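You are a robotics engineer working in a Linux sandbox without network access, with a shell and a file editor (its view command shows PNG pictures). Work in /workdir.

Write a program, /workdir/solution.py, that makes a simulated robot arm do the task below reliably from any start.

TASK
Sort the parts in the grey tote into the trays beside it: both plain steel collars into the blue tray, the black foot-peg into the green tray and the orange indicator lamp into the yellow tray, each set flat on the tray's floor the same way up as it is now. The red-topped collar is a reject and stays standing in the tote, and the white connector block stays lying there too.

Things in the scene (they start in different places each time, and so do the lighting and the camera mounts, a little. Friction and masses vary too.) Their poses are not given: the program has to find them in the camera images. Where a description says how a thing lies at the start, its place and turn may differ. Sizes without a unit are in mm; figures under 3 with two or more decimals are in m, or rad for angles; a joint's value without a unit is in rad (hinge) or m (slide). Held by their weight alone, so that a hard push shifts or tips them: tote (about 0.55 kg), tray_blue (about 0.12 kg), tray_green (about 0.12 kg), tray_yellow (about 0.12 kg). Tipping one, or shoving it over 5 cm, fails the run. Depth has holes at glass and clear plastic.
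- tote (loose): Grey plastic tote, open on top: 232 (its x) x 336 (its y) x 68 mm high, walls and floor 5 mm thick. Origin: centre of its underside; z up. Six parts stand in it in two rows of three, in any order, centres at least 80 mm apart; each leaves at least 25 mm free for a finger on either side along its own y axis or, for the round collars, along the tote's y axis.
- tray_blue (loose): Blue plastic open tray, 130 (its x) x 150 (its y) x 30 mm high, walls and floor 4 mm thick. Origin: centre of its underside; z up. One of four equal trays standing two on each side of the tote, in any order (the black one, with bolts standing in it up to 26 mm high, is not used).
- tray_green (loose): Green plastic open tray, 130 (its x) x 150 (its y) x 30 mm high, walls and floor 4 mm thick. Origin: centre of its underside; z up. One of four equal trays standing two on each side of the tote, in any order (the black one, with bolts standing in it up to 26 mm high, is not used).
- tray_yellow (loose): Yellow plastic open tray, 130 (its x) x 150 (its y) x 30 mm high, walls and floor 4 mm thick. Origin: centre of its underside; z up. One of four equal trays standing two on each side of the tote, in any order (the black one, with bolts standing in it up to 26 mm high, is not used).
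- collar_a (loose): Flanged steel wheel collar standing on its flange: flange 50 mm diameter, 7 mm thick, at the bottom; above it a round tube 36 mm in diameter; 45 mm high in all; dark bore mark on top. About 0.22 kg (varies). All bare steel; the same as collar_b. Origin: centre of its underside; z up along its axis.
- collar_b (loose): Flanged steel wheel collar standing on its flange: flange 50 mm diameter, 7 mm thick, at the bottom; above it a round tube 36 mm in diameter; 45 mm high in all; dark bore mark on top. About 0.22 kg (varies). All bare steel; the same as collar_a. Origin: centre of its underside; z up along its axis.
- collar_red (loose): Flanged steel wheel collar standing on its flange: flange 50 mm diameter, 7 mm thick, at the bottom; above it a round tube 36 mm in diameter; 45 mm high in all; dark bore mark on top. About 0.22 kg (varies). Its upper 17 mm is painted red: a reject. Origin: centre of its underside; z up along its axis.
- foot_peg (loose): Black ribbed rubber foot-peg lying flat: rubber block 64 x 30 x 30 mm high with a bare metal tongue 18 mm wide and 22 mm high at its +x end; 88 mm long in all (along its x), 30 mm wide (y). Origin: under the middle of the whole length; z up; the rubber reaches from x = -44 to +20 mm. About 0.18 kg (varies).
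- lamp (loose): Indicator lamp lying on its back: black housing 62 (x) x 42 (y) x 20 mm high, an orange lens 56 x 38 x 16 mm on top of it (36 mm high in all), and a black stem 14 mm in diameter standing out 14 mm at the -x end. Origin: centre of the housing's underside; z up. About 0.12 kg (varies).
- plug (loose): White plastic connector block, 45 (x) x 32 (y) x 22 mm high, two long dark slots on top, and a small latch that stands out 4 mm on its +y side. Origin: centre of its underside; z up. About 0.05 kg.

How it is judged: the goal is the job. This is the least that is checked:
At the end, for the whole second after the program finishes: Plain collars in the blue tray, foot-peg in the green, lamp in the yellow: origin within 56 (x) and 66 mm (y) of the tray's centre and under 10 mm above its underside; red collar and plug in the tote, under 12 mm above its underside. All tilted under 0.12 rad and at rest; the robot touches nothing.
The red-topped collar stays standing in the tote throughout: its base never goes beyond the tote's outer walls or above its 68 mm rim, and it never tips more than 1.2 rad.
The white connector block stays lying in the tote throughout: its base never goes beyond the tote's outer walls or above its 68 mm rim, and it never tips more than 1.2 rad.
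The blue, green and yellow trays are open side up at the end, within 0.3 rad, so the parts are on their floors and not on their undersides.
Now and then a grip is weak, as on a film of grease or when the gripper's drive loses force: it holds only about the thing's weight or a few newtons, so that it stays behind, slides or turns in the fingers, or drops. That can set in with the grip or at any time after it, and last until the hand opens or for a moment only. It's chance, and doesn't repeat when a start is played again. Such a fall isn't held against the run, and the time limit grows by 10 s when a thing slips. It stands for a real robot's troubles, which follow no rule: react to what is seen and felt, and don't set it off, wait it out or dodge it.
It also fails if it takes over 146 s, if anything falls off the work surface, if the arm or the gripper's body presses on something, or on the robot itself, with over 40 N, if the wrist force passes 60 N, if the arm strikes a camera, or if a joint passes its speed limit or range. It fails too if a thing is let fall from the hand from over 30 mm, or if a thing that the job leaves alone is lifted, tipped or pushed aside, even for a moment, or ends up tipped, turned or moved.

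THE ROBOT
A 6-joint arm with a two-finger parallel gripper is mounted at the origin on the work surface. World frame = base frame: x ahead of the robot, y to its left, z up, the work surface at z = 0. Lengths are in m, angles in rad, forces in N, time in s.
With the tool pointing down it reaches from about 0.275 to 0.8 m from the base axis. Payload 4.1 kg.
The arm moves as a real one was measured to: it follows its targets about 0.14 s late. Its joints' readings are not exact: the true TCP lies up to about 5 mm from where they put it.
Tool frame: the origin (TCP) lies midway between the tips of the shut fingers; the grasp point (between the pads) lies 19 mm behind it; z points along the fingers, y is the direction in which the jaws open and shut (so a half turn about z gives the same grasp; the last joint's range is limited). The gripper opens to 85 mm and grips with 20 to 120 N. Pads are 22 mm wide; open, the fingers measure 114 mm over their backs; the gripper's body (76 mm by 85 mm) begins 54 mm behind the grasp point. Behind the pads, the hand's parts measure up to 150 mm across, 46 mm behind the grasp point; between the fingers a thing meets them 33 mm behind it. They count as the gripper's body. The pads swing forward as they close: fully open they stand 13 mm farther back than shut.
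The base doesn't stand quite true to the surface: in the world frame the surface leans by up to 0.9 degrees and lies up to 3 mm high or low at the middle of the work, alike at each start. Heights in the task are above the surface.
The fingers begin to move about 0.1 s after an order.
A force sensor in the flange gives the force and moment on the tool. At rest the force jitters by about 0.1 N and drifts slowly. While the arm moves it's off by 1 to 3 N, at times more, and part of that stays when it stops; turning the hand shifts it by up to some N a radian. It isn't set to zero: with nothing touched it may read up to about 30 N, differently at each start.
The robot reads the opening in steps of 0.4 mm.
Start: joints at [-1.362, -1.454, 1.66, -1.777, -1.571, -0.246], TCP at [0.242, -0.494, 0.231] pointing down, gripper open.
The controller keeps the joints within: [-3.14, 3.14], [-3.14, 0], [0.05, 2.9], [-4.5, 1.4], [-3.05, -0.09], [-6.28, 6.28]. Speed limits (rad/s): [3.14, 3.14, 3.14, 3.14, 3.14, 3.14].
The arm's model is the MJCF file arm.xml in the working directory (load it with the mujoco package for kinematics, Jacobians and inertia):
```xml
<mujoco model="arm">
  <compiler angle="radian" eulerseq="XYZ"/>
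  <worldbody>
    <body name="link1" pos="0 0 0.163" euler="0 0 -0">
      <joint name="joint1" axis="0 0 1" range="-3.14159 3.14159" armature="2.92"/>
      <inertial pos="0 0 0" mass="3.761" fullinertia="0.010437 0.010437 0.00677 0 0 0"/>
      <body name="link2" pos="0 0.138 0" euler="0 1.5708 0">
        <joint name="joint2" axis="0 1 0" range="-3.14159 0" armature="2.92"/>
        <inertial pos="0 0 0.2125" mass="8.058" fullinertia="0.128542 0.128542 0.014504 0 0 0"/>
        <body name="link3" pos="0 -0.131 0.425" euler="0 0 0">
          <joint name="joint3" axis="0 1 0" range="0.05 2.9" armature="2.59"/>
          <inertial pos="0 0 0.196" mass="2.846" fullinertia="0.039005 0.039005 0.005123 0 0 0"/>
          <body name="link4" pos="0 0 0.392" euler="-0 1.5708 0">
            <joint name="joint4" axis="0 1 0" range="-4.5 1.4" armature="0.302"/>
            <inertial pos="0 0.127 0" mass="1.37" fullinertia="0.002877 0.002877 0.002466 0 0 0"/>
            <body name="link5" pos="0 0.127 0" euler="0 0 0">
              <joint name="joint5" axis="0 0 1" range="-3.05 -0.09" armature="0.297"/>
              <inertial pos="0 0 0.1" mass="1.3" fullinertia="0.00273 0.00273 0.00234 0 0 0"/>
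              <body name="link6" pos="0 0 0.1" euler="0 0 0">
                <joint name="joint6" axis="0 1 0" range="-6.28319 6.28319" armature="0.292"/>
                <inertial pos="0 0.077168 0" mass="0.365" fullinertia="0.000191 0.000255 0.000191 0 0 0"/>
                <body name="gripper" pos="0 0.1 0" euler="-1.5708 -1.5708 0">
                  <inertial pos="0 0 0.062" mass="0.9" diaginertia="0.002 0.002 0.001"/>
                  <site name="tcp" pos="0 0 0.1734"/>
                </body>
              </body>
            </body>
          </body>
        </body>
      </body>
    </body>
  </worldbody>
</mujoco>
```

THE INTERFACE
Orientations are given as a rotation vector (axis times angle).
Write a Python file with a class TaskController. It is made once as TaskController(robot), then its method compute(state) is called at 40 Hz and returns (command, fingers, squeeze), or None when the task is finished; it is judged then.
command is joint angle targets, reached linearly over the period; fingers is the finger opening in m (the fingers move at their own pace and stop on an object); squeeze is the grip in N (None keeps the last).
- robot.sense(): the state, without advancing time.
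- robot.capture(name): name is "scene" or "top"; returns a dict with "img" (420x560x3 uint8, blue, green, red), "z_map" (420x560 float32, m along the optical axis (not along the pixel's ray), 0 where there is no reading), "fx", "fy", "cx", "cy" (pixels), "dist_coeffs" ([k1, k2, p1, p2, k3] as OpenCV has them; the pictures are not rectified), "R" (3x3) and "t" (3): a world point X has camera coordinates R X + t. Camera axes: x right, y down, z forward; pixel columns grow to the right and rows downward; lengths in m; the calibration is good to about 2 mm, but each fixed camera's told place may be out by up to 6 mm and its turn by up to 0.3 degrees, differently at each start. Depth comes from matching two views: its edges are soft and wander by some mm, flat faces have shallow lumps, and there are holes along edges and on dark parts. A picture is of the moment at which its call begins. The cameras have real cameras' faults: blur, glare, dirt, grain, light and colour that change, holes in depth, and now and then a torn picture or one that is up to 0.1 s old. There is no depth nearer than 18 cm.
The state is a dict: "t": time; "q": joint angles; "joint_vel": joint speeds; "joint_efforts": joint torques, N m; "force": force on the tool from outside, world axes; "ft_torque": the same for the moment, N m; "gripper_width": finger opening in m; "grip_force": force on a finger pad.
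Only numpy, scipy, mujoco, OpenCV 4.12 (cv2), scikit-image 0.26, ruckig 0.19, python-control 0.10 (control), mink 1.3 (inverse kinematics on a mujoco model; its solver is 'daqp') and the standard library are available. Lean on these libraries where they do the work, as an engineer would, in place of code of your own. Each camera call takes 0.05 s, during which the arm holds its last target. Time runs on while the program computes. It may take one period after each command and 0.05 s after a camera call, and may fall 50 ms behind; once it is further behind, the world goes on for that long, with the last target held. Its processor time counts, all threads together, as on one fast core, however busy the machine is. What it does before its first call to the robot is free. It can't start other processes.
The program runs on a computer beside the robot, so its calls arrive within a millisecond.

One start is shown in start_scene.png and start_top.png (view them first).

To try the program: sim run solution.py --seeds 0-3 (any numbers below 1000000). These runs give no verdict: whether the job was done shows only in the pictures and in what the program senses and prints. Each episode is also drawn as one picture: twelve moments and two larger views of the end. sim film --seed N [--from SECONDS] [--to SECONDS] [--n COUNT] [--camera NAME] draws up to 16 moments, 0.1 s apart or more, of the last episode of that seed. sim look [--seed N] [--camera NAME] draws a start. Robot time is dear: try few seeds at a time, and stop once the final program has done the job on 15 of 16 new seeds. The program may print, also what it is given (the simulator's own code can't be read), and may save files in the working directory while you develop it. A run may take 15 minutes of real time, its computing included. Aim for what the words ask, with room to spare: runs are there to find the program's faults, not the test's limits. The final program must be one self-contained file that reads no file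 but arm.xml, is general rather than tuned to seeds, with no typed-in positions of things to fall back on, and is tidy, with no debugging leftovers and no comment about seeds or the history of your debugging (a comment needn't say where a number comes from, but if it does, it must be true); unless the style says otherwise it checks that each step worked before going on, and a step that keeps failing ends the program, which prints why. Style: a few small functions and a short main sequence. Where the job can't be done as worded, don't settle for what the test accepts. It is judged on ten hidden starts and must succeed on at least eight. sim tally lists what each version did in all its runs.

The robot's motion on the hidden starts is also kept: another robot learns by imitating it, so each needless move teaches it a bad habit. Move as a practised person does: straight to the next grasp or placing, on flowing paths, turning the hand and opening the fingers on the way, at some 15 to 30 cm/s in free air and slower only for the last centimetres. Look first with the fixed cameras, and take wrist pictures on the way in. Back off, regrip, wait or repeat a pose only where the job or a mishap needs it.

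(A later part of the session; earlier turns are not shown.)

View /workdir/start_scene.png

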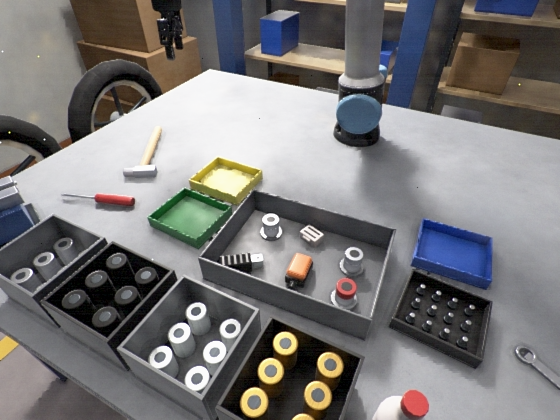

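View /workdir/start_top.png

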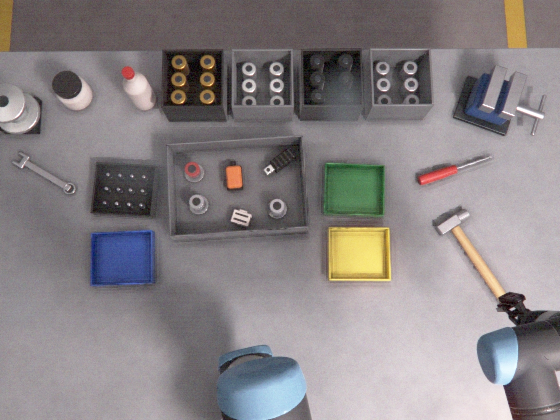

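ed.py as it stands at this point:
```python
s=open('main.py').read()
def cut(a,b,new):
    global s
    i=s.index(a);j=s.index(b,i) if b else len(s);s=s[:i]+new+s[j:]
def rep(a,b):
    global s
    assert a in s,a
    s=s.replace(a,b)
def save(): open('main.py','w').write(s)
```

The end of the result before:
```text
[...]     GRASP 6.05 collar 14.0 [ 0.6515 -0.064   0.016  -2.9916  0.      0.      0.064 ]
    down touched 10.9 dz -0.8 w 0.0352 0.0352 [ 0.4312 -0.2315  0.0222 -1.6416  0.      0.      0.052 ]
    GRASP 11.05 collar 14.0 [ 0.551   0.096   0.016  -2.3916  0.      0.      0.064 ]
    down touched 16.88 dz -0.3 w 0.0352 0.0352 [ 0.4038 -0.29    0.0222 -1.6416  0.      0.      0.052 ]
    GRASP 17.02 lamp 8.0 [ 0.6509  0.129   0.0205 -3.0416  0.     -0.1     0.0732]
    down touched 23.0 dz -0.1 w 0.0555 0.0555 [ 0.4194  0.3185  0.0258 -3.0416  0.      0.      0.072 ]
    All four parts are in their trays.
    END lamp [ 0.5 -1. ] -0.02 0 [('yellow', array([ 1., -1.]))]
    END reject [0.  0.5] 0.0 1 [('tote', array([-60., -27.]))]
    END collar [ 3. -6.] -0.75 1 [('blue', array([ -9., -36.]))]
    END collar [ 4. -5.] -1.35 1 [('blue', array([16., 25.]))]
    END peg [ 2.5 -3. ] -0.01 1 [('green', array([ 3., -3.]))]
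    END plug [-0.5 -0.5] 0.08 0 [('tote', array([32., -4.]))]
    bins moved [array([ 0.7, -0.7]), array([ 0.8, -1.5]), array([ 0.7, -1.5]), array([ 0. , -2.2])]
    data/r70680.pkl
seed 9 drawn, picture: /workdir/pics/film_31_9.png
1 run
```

```bash
cd /workdir; grep -v DEBUG main.py > solution.py; python3 -m pyflakes solution.py; awk 'length>100{print FILENAME": "FNR}' solution.py; cat solution.py
```

```text
solution.py: 217
"""Sort two collars, a foot-peg and a lamp from a tote into their trays.

Known shapes are fitted to the fixed cameras' pictures, each grasp is chosen for the room
it leaves round the hand, and parts are set down by touch. A pose is (x, y, yaw); lengths
are in metres.
"""
from collections import deque, namedtuple
from itertools import product

import cv2
import mink
import mujoco
import numpy as np
from scipy import ndimage
from scipy.spatial.transform import Rotation

# ---------------------------------------------------------------- the things

# An upright box or (width None) cylinder on a part's x axis, and how bright it looks.
Solid = namedtuple("Solid", "x length width height shade", defaults=[0])
Part = namedtuple("Part", "kind pose")

COLLAR = [Solid(0, .050, None, .007), Solid(0, .036, None, .045)]
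BORE = [Solid(0, .032, None, .045, 1), Solid(0, .020, None, .045, 0)]
SHAPES = {
    "collar": COLLAR,
    "reject": COLLAR,
    "peg": [Solid(.032, .024, .018, .022), Solid(-.012, .064, .030, .030)],
    # The lamp's stem is hard to see, so room is left for it at both ends.
    "lamp": [Solid(0, .090, .014, .017), Solid(0, .062, .042, .020), Solid(0, .056, .038, .036)],
    "plug": [Solid(0, .045, .036, .022)],
}
MARKS = {
    "collar": (["bright"], BORE),
    "reject": (["bright"], BORE),
    "peg": (["bright"], [Solid(0, .098, .040, .020, .4), Solid(-.012, .064, .030, .020, 0),
                       Solid(.032, .024, .018, .022, 1), Solid(.033, .009, None, .022, .2)]),
    "peg hole": (["bright"], [Solid(.033, .016, .014, .022, 1), Solid(.033, .009, None, .022, 0)]),
    "lamp": (["red", "warm"], [Solid(0, .068, .050, .029, 0), Solid(0, .057, .039, .029, 1)]),
    "plug": (["bright"], [Solid(0, .055, .044, .015, 0), Solid(0, .046, .034, .015, 1)]),
}
TOTE, TRAY = (.232, .336, .068), (.130, .150, .030)
WALL, FLOOR = .005, .005
TRAY_HUES = {"blue": 225, "green": 130, "yellow": 48}
GOALS = {"collar": "blue", "peg": "green", "lamp": "yellow"}


def grid(*axes):
    """All combinations of the values on the axes, one to a row."""
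    return np.stack(np.meshgrid(*axes, indexing="ij"), -1).reshape(-1, len(axes))


def span(half, step):
    return np.linspace(-half, half, 2 * round(half / step) + 1)


def to_world(poses, points):
    """Points (n, 3) of a thing's own frame, for one pose or many."""
    x, y, yaw = np.float32(poses).T[..., None]
    px, py, pz = np.float32(points).T
    c, s = np.cos(yaw), np.sin(yaw)
    return np.stack(np.broadcast_arrays(x + c * px - s * py, y + s * px + c * py, pz), -1)


def to_local(pose, points):
    c, s = np.cos(pose[2]), np.sin(pose[2])
    return (points[..., :2] - pose[:2]) @ [[c, -s], [s, c]]


def within(pose, size, points, margin):
    """Whether points lie at least the margin inside a bin's outer faces."""
    return (abs(to_local(pose, points)) < np.array(size[:2]) / 2 - margin).all(-1)


def outside(solid, xy):
    """How far points lie outside a solid's footprint."""
    dx, dy = abs(xy - [solid.x, 0]).T
    if solid.width:
        return np.hypot((dx - solid.length / 2).clip(0), (dy - solid.width / 2).clip(0))
    return np.hypot(dx, dy) - solid.length / 2


def gap(part, points):
    """How far points lie outside a part's footprint."""
    return np.min([outside(s, to_local(part.pose, points)) for s in SHAPES[part.kind]], 0)


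def surface(solids, step, border=0.):
    """Points (x, y, height, shade) on top of the solids and on a border of floor round them."""
    xy = grid(span(.06, step), span(.06, step)) + step / 2
    values, keep = np.zeros((len(xy), 2)), np.zeros(len(xy), bool)
    for s in solids:
        values[outside(s, xy) < 1e-6] = s.height, s.shade
        keep |= outside(s, xy) < border + 1e-6
    return np.c_[xy, values][keep]


def rim(size, inset, step):
    """Points round the top of a bin, inset from its outer faces."""
    a, b = size[0] / 2 - inset, size[1] / 2 - inset
    return np.r_[grid(span(a, step), [-b, b], size[2:]), grid([-a, a], span(b, step), size[2:])]


# ---------------------------------------------------------------- seeing

class Failure(Exception):
    """The job cannot go on."""


class View:
    """The median of three pictures, as layers that can be read at world points."""

    def __init__(self, robot, name):
        shots = [robot.capture(name) for _ in range(3)]
        cam = shots[0]
        K = np.array([[cam["fx"], 0, cam["cx"]], [0, cam["fy"], cam["cy"]], [0, 0, 1]])
        rows, cols = cam["z_map"].shape
        maps = cv2.initUndistortRectifyMap(K, cam["dist_coeffs"], None, K, (cols, rows), cv2.CV_32F)

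        def median(key, interpolation):
            a, b, c = (shot[key] for shot in shots)
            return cv2.remap(np.clip(a, np.minimum(b, c), np.maximum(b, c)), *maps, interpolation)

        colour = np.float32(median("img", cv2.INTER_LINEAR)) / 255
        grey = np.median(colour[::4, ::4], (0, 1))
        colour *= grey.mean() / grey
        depth = median("z_map", cv2.INTER_NEAREST)
        depth = depth[tuple(ndimage.distance_transform_edt(depth == 0, None, False, True))]
        eye = -cam["R"].T @ cam["t"]
        v, u = np.mgrid[:rows, :cols]
        cloud = eye + np.dstack([u * depth, v * depth, depth]) @ (np.linalg.inv(K).T @ cam["R"])
        hue, saturation, value = cv2.split(cv2.cvtColor(colour, cv2.COLOR_BGR2HSV))
        blue, green, red = cv2.split(colour / (value[..., None] + .05))
        height = np.float32(above_table(cloud))
        self.raised = np.dstack([cloud[..., :2], height])[(height > .015) & (height < .15)][::3]
        self.projection = np.float32(K @ np.c_[cam["R"], cam["t"]])
        self.layers = {"height": height, "bright": value, "hue": hue,
                       "saturation": saturation, "red": red - green,
                       "warm": red - (green + blue) / 2}

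    def read(self, layer, points):
        u, v, w = np.moveaxis(np.float32(points) @ self.projection[:, :3].T
                              + self.projection[:, 3], -1, 0)
        return cv2.remap(self.layers[layer], u / w, v / w, cv2.INTER_LINEAR).reshape(u.shape)


def above_table(cloud):
    """Heights over the work surface, fitted as slightly curved to take up the depth's warp."""
    x, y, z = np.moveaxis(cloud, -1, 0)
    terms = np.stack([np.ones_like(x), x, y, x * x, x * y, y * y], -1)
    near = (x > .2) & (x < .75) & (abs(y) < .55) & (abs(z) < .03)
    A, b = terms[near][::7], z[near][::7]
    error = b - np.median(b)
    for tolerance in (.012, .007, .005, .004):
        flat = abs(error) < tolerance
        weights = np.linalg.lstsq(A[flat], b[flat], rcond=None)[0]
        error = b - A @ weights
    return z - terms @ weights


def best(score, poses):
    scores = score(poses)
    return poses[scores.argmax()], scores.max()


def around(pose, reach, turn, steps=4):
    shifts = span(reach, reach / steps)
    return pose + grid(shifts, shifts, span(turn, turn / steps) if turn else [0])


def fit_bin(view, size, guesses):
    """The pose at which a bin's rim stands out most from what lies either side of it."""
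    rings = [rim(size, WALL / 2 + shift, .02) for shift in (0, -.012, .012)]

    def ridge(poses):
        on, outer, inner = (view.read("height", to_world(poses, r)) / size[2] for r in rings)
        return 1 - abs(on - 1).mean(-1) - (abs(outer).mean(-1) + abs(inner).mean(-1)) / 2

    pose, score = best(ridge, guesses)
    for reach, turn in ((.012, .08), (.003, .02)):
        pose, score = best(ridge, around(pose, reach, turn))
    if score < .1:
        raise Failure("the tote or a tray was not found")
    return pose


def find_bins(view):
    """{name: (pose, size)} for the three coloured trays and the tote between them."""
    xs, ys = np.arange(.15, .8, .005), span(.6, .005)
    cells = grid(xs, ys, [TRAY[2] / 2]).reshape(len(xs), len(ys), 3)
    hue = view.read("hue", cells)
    vivid = view.read("saturation", cells).clip(0, .4) * (view.read("height", cells) < TRAY[2])
    bins = {}
    for name, wanted in TRAY_HUES.items():
        amount = ndimage.uniform_filter(vivid * (abs(hue - wanted) < 30), (26, 30), mode="constant")
        centre = cells.reshape(-1, 3)[amount.argmax()] * [1, 1, 0]
        bins[name] = fit_bin(view, TRAY, around(centre, .024, .5, 6)), TRAY
    trays = np.array([pose for pose, _ in bins.values()])
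    middle = (trays.min(0) + trays.max(0)) * [.5, .5, 0]
    guesses = middle + grid(span(.16, .008), span(.12, .008), span(.3, .05))
    bins["tote"] = fit_bin(view, TOTE, guesses), TOTE
    return bins


def shape_score(view, kind, poses):
    """1 where the heights and the redness are those of the part, less as they differ."""
    model = surface(SHAPES[kind], .006, border=.007)
    height = model[:, 2]
    points = to_world(poses, np.c_[model[:, :2], np.full(len(model), FLOOR + .7 * height.max())])
    error = (view.read("height", points) - FLOOR - height).clip(-.025, .025)
    misfit = (error ** 2).mean(-1) / (height ** 2).mean()
    warm = (view.read("warm", points[:, height == height.max()]).mean(-1) / .25).clip(0, 1)
    return 1 - 2 * misfit - .5 * abs(warm - (kind in ("lamp", "reject")))


def mark_score(view, kind, poses):
    """The correlation of the picture with the part's markings, in the layer that shows them best."""
    layers, solids = MARKS[kind]
    model = surface(solids, .0015)
    points = to_world(poses, model[:, :3] + [0, 0, FLOOR])
    seen = np.array([view.read(layer, points) for layer in layers])
    shade = (model[:, 3] - model[:, 3].mean()) / model[:, 3].std()
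    return (seen @ shade / len(shade) / (seen.std(-1) + .01)).max(0)


def fit_part(view, kind, spots):
    """The part, upright, where it fits best near one of the spots."""
    turn = 1 if SHAPES[kind][-1].width else 0
    yaws = np.arange(0, (2 if kind == "peg" else 1) * np.pi, np.pi / 10) if turn else [0]
    poses = (spots[:, None] * [1, 1, 0] + grid([0], [0], yaws)).reshape(-1, 3)
    poses = poses[np.argsort(-shape_score(view, kind, poses))[:150]]

    def score(poses):
        return (shape_score(view, kind, poses) + mark_score(view, kind, poses)) / 2

    pose, _ = best(score, poses)
    for reach, angle in ((.005, .16), (.002, .06), (.001, .02)):
        pose, quality = best(score, around(pose, reach, angle * turn, 2))
    if kind in GOALS and quality < .3:
        raise Failure(f"a {kind} is missing or has tipped over")
    return Part(kind, pose)


def is_upright(view, part):
    """Whether the part shows the markings of its top side."""
    marks = "peg hole" if part.kind == "peg" else part.kind
    return mark_score(view, marks, around(part.pose, .002, 0)).max() > .6


def find_parts(view, first_view, tote):
    """The six parts: in the tote, or wherever something now stands that did not at first."""
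    spots = grid(np.arange(.25, .78, .005), span(.55, .005), [.03])
    height, before = view.read("height", spots), first_view.read("height", spots)
    possible = (height - before > .012) | within(*tote, spots, .022)
    spots = spots[possible & (height > .018) & (height < .065)]
    parts = []
    for kind in ("lamp", "reject", "collar", "collar", "peg", "plug"):
        if not len(spots):
            raise Failure(f"no {kind} is to be seen")
        parts.append(fit_part(view, kind, spots[::1 + len(spots) // 1200]))
        spots = spots[gap(parts[-1], spots) > .01]
    return parts


def camera_bias(view, parts):
    """Half the shift at which the second camera sees the collars: the cameras' errors averaged."""
    def score(shifts):
        return np.mean([mark_score(view, kind, pose + shifts) for kind, pose in parts
                        if kind in ("collar", "reject")], 0)

    shift, _ = best(score, around(np.zeros(3), .024, 0, 8))
    shift, quality = best(score, around(shift, .003, 0))
    return shift[:2] / 2 * (quality > .35)


# ---------------------------------------------------------------- planning
# A hand pose is (x, y, z, yaw, pitch, roll, opening); at yaw 0 the jaws close along y.

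# Ways to hold a part: places on its x axis, yaws, the width between the pads, fingertip heights.
Hold = namedtuple("Hold", "places yaws width heights")
Grasp = namedtuple("Grasp", "part hand width room cost")
HOLDS = {
    "collar": [Hold([0], span(1.5, .15), .036, [.022, .030])],
    "peg": [Hold([-.004, -.013, .005], [0], .030, [.015, .019, .023])],
    "lamp": [Hold([0, -.008, .008], [0], .042, [.015, .020, .027]),
             Hold([0], [np.pi / 2], .056, [.029])],
}
AMPLE = .014    # clearance beyond which more is no better
LET_GO = .016   # how far the fingers open to leave a part


def orientation(hand):
    return Rotation.from_euler("ZYX", hand[3:6] + [0, 0, np.pi]).as_matrix()


def at_height(hand, z):
    return np.r_[hand[:2], z, hand[3:]]


def backed_off(hand, distance):
    return np.r_[hand[:3] - distance * orientation(hand)[:, 2], hand[3:]]


def for_arm(hand, bias):
    """A hand pose in the top camera's terms, as the arm must be told it.

    The surface's height and lean in the arm's own readings were measured by touch.
    """
    return np.r_[hand[:2] + bias, hand[2] - .003 - .017 * (hand[0] - .5), hand[3:]]


def setback(opening):
    """How far the fingertips stand behind the TCP."""
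    return .013 * (opening / .085) ** 2.75


def obstacles(bins, parts, clutter, near):
    """Points on top of whatever stands near a place."""
    points = [to_world(pose, rim(size, inset, .005))
              for pose, size in bins.values() for inset in (0, WALL)]
    points += [to_world(pose, surface(SHAPES[kind], .003)[:, :3] + [0, 0, FLOOR])
               for kind, pose in parts]
    points = np.vstack(points + [clutter])
    return points[np.linalg.norm(points[:, :2] - near[:2], axis=1) < .11]


def clearance(hand, points):
    """The least distance from the hand's outline to the points."""
    x, y, z = ((points - hand[:3]) @ orientation(hand)).T
    back = -z - setback(hand[6])
    half_x = np.interp(back, [.030, .040, .055, .065], [.011, .020, .020, .038])
    half_y = np.interp(back, [.004, .010, .036, .048], [.008, .0145, .0145, .033]) + hand[6] / 2
    beyond = np.array([abs(x) - half_x, abs(y) - half_y, -back])
    return (np.linalg.norm(beyond.clip(0), axis=0) + beyond.max(0).clip(None, 0)).min(initial=AMPLE)


def grasps(part, hand_yaw):
    """Ways to take a part. A roll leans the hand's knuckles away from a wall."""
    top = FLOOR + SHAPES[part.kind][-1].height
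    rolls = [0] if part.kind == "collar" else span(.2, .1)
    for rank, hold in enumerate(HOLDS[part.kind]):
        for place, yaw, roll, z in product(hold.places, hold.yaws, rolls, hold.heights):
            turn = (part.pose[2] + yaw - hand_yaw + np.pi / 2) % np.pi - np.pi / 2
            cost = (.001 * abs(turn) + .15 * abs(place - hold.places[0]) + .015 * abs(roll)
                    + .25 * (z - hold.heights[0]) + .003 * rank)
            centre = to_world(part.pose, [[place, 0, (top + z) / 2]])[0]
            tips = backed_off(np.r_[centre, hand_yaw + turn, 0, roll], -(top - z) / 2)
            axis = np.r_[orientation(tips)[:, 2], 0, 0, 0]
            for room in (AMPLE, .012, .010, .008, .0065, .005, .004):
                opening = hold.width + 2 * room + (top - z) * abs(roll)
                if opening <= .085 and z - abs(roll) * opening / 2 > FLOOR + .008:
                    hand = np.r_[tips + axis * setback(opening), opening]
                    yield Grasp(part, hand, hold.width, room, cost)


def plan_grasp(part, points, hand_yaw):
    """The grasp that best combines room for error with a plain, short move."""
    chosen, merit = None, -np.inf
    for grasp in sorted(grasps(part, hand_yaw), key=lambda g: g.cost - g.room):
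        if grasp.room - grasp.cost <= merit:
            break
        room = min(grasp.room, clearance(grasp.hand, points))
        if room - grasp.cost > merit:
            chosen, merit = grasp._replace(room=room), room - grasp.cost
    return chosen


def plan_placing(grasp, z, tray, points):
    """The hand pose that sets the held part on the tray's floor, and the part as it will stand."""
    kind, pose = grasp.part
    spots = grid([-.012, .012], [-.03, .03], [0]) if kind == "collar" else [[0, 0, 0]]
    options = []
    for spot, turn in product(to_world(tray, spots), span(1.5, .15)):
        placed = Part(kind, np.r_[spot[:2], pose[2] + turn])
        tcp = to_world(placed.pose, [[*to_local(pose, grasp.hand), z]])[0]
        hand = np.r_[tcp, grasp.hand[3] + turn, 0, 0, grasp.width + LET_GO]
        room = gap(placed, points).min(initial=clearance(hand, points))
        cost = .002 * abs(turn) + .0005 * abs(hand[3]) + .005 * np.linalg.norm(spot[:2] - pose[:2])
        options.append((room - cost, hand, placed))
    return max(options, key=lambda option: option[0])[1:]


# ---------------------------------------------------------------- moving

PERIOD = .025
FAST, SLOW, WARY, CREEP = .28, .08, .04, .02  # m/s
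TURN_RATE = 1.8
OVER_RIM = .085     # height at which fingertips or a held part clear the tote
SQUEEZE = 30
SENSOR_LEVER = .26  # to the TCP from the point about which moments are read, fitted to contacts


def arch(start, end, z):
    """Legs (hand pose, speed) up to at least the height z, and over in a curve to above the end."""
    a, d = (at_height(hand, max(hand[2], z)) for hand in (start, end))
    crown = z + min(.035, np.linalg.norm((d - a)[:2]) / 4)
    b, c = (at_height(hand, max(hand[2], crown)) for hand in (a, d))
    return [((1 - u) ** 3 * a + 3 * u * (1 - u) * ((1 - u) * b + u * c) + u ** 3 * d, FAST)
            for u in np.linspace(0, 1, 21)]


def timed(start, legs):
    """A hand pose for each period, with the corners and changes of speed rounded off."""
    poses = np.array([start] + [hand for hand, _ in legs])
    steps = np.diff(poses, axis=0)
    durations = np.maximum(np.linalg.norm(steps[:, :3], axis=1) / [speed for _, speed in legs],
                           np.linalg.norm(steps[:, 3:6] * [1, 3, 3], axis=1) / TURN_RATE)
    times = np.r_[0, np.cumsum(durations + 1e-6)]
    ticks = np.arange(-5, times[-1] / PERIOD + 7) * PERIOD
    path = np.array([np.interp(ticks, times, column) for column in poses.T]).T
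    return ndimage.convolve1d(path, np.hanning(15) / 7, axis=0, mode="nearest")


class Arm:
    """The arm and hand. Its generators yield one command each period."""

    def __init__(self):
        model = mujoco.MjModel.from_xml_path("arm.xml")
        self.ordered, self.measured = mink.Configuration(model), mink.Configuration(model)
        self.task = mink.FrameTask("tcp", "site", position_cost=1., orientation_cost=1.)
        self.loads = deque(maxlen=12)
        self.state = self.tcp = self.hand = None

    def sense(self, state):
        self.measured.update(state["q"])
        frame = self.measured.get_transform_frame_to_world("tcp", "site")
        self.state, self.tcp = state, frame.translation()
        self.loads.append(np.r_[state["force"], state["ft_torque"]])
        if self.hand is None:
            self.ordered.update(state["q"])
            self.hand = np.r_[self.tcp, frame.rotation().compute_yaw_radians(), 0, 0, .085]

    def load(self):
        """The force and moment that have newly come on the tool."""
        return self.loads[-1] - np.median(self.loads, 0)

    def touched_side(self):
        """The direction, in x and y, from the TCP to the finger that is being pushed up."""
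        across, jaws, along = orientation(self.hand).T
        force, moment = self.load().reshape(2, 3)
        return -np.sign((moment - np.cross(SENSOR_LEVER * along, force)) @ across) * jaws[:2]

    def command(self, hand):
        self.hand = hand
        self.task.set_target(mink.SE3.from_rotation_and_translation(
            mink.SO3.from_matrix(orientation(hand)), hand[:3]))
        for _ in range(2):
            step = mink.solve_ik(self.ordered, [self.task], 1., "daqp", damping=1e-8)
            self.ordered.integrate_inplace(step, 1.)
        return self.ordered.q, hand[6], SQUEEZE

    def follow(self, legs, force=np.inf, abort=lambda: False):
        """Go along the legs. Returns "arrived", "touched" (pushed up by the force) or "aborted"."""
        for tick, hand in enumerate(timed(self.hand, legs)):
            if abort():
                return "aborted"
            if tick > 5 and hand[2] <= self.hand[2] < OVER_RIM and self.load()[2] > force:
                yield self.command(np.r_[self.tcp + [0, 0, .0005], self.hand[3:]])
                return "touched"
            yield self.command(hand)
        return "arrived"

    def close(self, width):
        """Close gently, backing off as the pads swing forward. Returns whether the grip is firm."""
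        start = self.hand
        for tick in range(1, 36):
            opening = max(start[6] - .0025 * tick, 0)
            soon = max(opening - .004, width)
            rise = setback(start[6]) - setback(soon) + .05 * (start[6] - soon)
            yield self.command(backed_off(np.r_[start[:6], opening], rise))
            if self.state["grip_force"] > .8 * SQUEEZE:
                yield self.command(np.r_[self.hand[:6], 0])
                return True
        return False

    def open(self, opening):
        for _ in range(60):
            yield self.command(np.r_[self.hand[:6], opening])
            if self.state["gripper_width"] > opening - .75 * LET_GO:
                return
        raise Failure("the fingers do not open")


# ---------------------------------------------------------------- the job

class TaskController:
    def __init__(self, robot):
        self.robot, self.arm = robot, Arm()
        self.first_view = self.bins = self.parts = self.clutter = None
        self.bias = self.lookout = self.doubtful = None
        self.job = self.sort()

    def compute(self, state):
        self.arm.sense(state)
        try:
            return next(self.job, None)
        except Failure as failure:
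            print(f"Stopped: {failure}.")
            return None

    def sort(self):
        self.lookout = self.arm.hand
        self.survey()
        self.bias = camera_bias(View(self.robot, "scene"), self.parts)
        tries = [0] * len(self.parts)
        while self.unsorted():
            index, grasp = self.choose()
            tries[index] += 1
            if tries[index] > 5:
                raise Failure(f"five tries did not get the {grasp.part.kind} into its tray")
            if (yield from self.pick(index, grasp, retry=tries[index] > 1)):
                yield from self.place(index, grasp)
        yield from self.arm.follow([(at_height(self.arm.hand, .12), FAST)])
        if self.doubtful:
            raise Failure(f"a {self.doubtful} is in its tray but does not look the right way up")
        print("All four parts are in their trays.")

    def survey(self):
        """Find the bins and the parts, with fresh pictures if need be. Returns the view."""
        for looks_left in (2, 1, 0):
            view = View(self.robot, "top")
            try:
                self.bins = find_bins(view)
                self.parts = find_parts(view, self.first_view or view, self.bins["tote"])
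                break
            except Failure:
                if not looks_left:
                    raise
        self.first_view = self.first_view or view
        known = [within(*b, view.raised, -.015) for b in self.bins.values()]
        known += [gap(part, view.raised) < .015 for part in self.parts]
        self.clutter = view.raised[~np.any(known, 0)]
        return view

    def in_tray(self, part):
        return within(*self.bins[GOALS[part.kind]], part.pose, .02)

    def unsorted(self):
        return [i for i, part in enumerate(self.parts)
                if part.kind in GOALS and not self.in_tray(part)]

    def others(self, index):
        return self.parts[:index] + self.parts[index + 1:]

    def choose(self):
        """The nearest part that has room round it, or else the one that has most."""
        options = []
        for i in sorted(self.unsorted(),
                        key=lambda i: np.linalg.norm(self.parts[i].pose[:2] - self.arm.tcp[:2])):
            points = obstacles(self.bins, self.others(i), self.clutter, self.parts[i].pose)
            options.append((i, plan_grasp(self.parts[i], points, self.arm.hand[3])))
            if options[-1][1].room > .011:
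                break
        index, grasp = max(options, key=lambda option: option[1].room)
        if grasp.room < -.003:
            raise Failure(f"there is no room for the fingers round the {grasp.part.kind}")
        return index, grasp

    def pick(self, index, grasp, retry):
        """Reach for the part and close on it. Returns whether it is properly held."""
        arm, kind = self.arm, grasp.part.kind
        seat = for_arm(grasp.hand, self.bias)
        depth = FLOOR + SHAPES[kind][-1].height - grasp.hand[2] - setback(seat[6])
        legs = arch(arm.hand, backed_off(seat, OVER_RIM - seat[2]), OVER_RIM)
        legs += [(backed_off(seat, depth + .015), FAST),
                 (seat, WARY if retry or grasp.room < .011 else SLOW)]
        outcome = yield from arm.follow(legs, force=8)
        short = arm.tcp[2] - seat[2]
        if outcome == "touched" and short > .004:
            print(f"A finger met something on the way to the {kind}.")
            on_part = abs(short - depth) < .009
            self.bias = self.bias + arm.touched_side() * (.005 if on_part else -.004)
            if retry:
                yield from self.look_again(kind)
            return False
        for _ in range(2):
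            firm = yield from arm.close(grasp.width)
            fits = abs(arm.state["gripper_width"] - grasp.width) < .008
            if firm and fits:
                return True
            print(f"The grip on the {kind} is {'weak' if fits else 'not of its width'}.")
            yield from arm.open(seat[6])
            if not fits:
                break
            yield from arm.follow([(seat, CREEP)], force=8)
        yield from self.look_again(kind)
        return False

    def place(self, index, grasp):
        """Carry the part to its tray, and let go once it is felt to stand on the floor."""
        arm, kind = self.arm, grasp.part.kind
        start = arm.hand
        tray = self.bins[GOALS[kind]][0]
        points = obstacles(self.bins, self.others(index), self.clutter, tray)
        rise = start[2] - for_arm(grasp.hand, self.bias)[2]
        release, placed = plan_placing(grasp, grasp.hand[2] + rise, tray, points)
        down = for_arm(np.r_[release[:6], 0], self.bias)
        z = down[2]

        def lost():
            return arm.state["gripper_width"] < grasp.width - .010

        press = [(at_height(down, z - .012), CREEP)]
        legs = arch(start, down, OVER_RIM + z - FLOOR)
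        legs += [(at_height(down, z + .03), FAST), (at_height(down, z + .007), SLOW)]
        outcome = yield from arm.follow(legs + press, 6, lost)
        if outcome == "touched" and arm.tcp[2] > z + .008:
            print(f"The {kind} touched down early; pressing it flat.")
            outcome = yield from arm.follow(press, 12, lost)
        if outcome == "aborted":
            print(f"The {kind} slipped out of the fingers.")
            if np.linalg.norm(arm.tcp - start[:3]) < .05:
                yield from arm.open(grasp.hand[6])
                return
        else:
            seated = arm.tcp[2] < z + .008
            yield from arm.open(release[6])
            if seated:
                self.parts[index] = placed
                return
        yield from self.look_again(kind)

    def look_again(self, kind):
        """After a mishap with a part, clear the top camera's view and find where things are now."""
        yield from self.arm.follow(arch(self.arm.hand, self.lookout, OVER_RIM))
        undisturbed = np.array([part.pose[:2] for part in self.parts if part.kind != kind])
        view = self.survey()
        for part in self.parts:
            moved = np.linalg.norm(undisturbed - part.pose[:2], axis=1).min() > .012
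            if moved and part.kind in GOALS and not is_upright(view, part):
                if not self.in_tray(part):
                    raise Failure(f"a {part.kind} has tipped over, and cannot be righted")
                self.doubtful = part.kind
```

```bash
cd /workdir; python3 - <<'E'
from ed import *
rep("with the part's markings, in the layer that shows them best.","with the part's markings, in the best of their layers.")
rep("\n                       Solid(.032, .024, .018, .022, 1)","\n                         Solid(.032, .024, .018, .022, 1)")
rep("MARKS = {","# What each part looks like from above: the picture layers that show it, and the pattern.\nMARKS = {")
rep('''        return within(*self.bins[GOALS[part.kind]], part.pose, .02)
''','''        """Whether the part is in its own tray and not lying across the rim."""
        pose, size = self.bins[GOALS[part.kind]]
        edge = to_world(pose, rim(size, 0, .005))
        return within(pose, size, part.pose, 0) and gap(part, edge).min() > 0
''')
save()
E
grep -v DEBUG main.py > solution.py; sim run solution.py --seeds 100-107
```

```text
seed 100: ran (25.89 s, 0.24 s of it while the program computed)
  peaks (forces smoothed over 0.04 s; joint_speed as a share of its limit): {'wrist_N': 25.07, 'joint_speed': 0.39}
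  printed:
    All four parts are in their trays.
seed 101: ran (24.6 s, 0.28 s of it while the program computed)
  peaks (forces smoothed over 0.04 s; joint_speed as a share of its limit): {'wrist_N': 16.97, 'joint_speed': 0.52}
  printed:
    All four parts are in their trays.
seed 102: ran (23.93 s, 0.26 s of it while the program computed)
  peaks (forces smoothed over 0.04 s; joint_speed as a share of its limit): {'wrist_N': 15.24, 'joint_speed': 0.36}
  printed:
    All four parts are in their trays.
seed 103: ran (25.27 s, 0.24 s of it while the program computed)
  peaks (forces smoothed over 0.04 s; joint_speed as a share of its limit): {'wrist_N': 22.72, 'joint_speed': 0.45}
  printed:
    All four parts are in their trays.
seed 104: ran (23.99 s, 0.24 s of it while the program computed)
  peaks (forces smoothed over 0.04 s; joint_speed as a share of its limit): {'wrist_N': 25.95, 'joint_speed': 0.68}
  printed:
    All four parts are in their trays.
seed 105: ran (26.25 s, 0.2 s of it while the program computed)
  peaks (forces smoothed over 0.04 s; joint_speed as a share of its limit): {'wrist_N': 14.39, 'joint_speed': 0.3}
  printed:
    All four parts are in their trays.
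seed 106: ran (25.64 s, 0.22 s of it while the program computed)
  peaks (forces smoothed over 0.04 s; joint_speed as a share of its limit): {'wrist_N': 24.38, 'joint_speed': 0.38}
  printed:
    All four parts are in their trays.
seed 107: ran (24.97 s, 0.28 s of it while the program computed)
  peaks (forces smoothed over 0.04 s; joint_speed as a share of its limit): {'wrist_N': 23.16, 'joint_speed': 0.29}
  printed:
    All four parts are in their trays.
seed 100 drawn, picture: /workdir/pics/film_39_100.png
seed 101 drawn, picture: /workdir/pics/film_39_101.png
seed 102 drawn, picture: /workdir/pics/film_39_102.png
seed 103 drawn, picture: /workdir/pics/film_39_103.png
seed 104 drawn, picture: /workdir/pics/film_39_104.png
seed 105 drawn, picture: /workdir/pics/film_39_105.png
seed 106 drawn, picture: /workdir/pics/film_39_106.png
seed 107 drawn, picture: /workdir/pics/film_39_107.png
8 run
```

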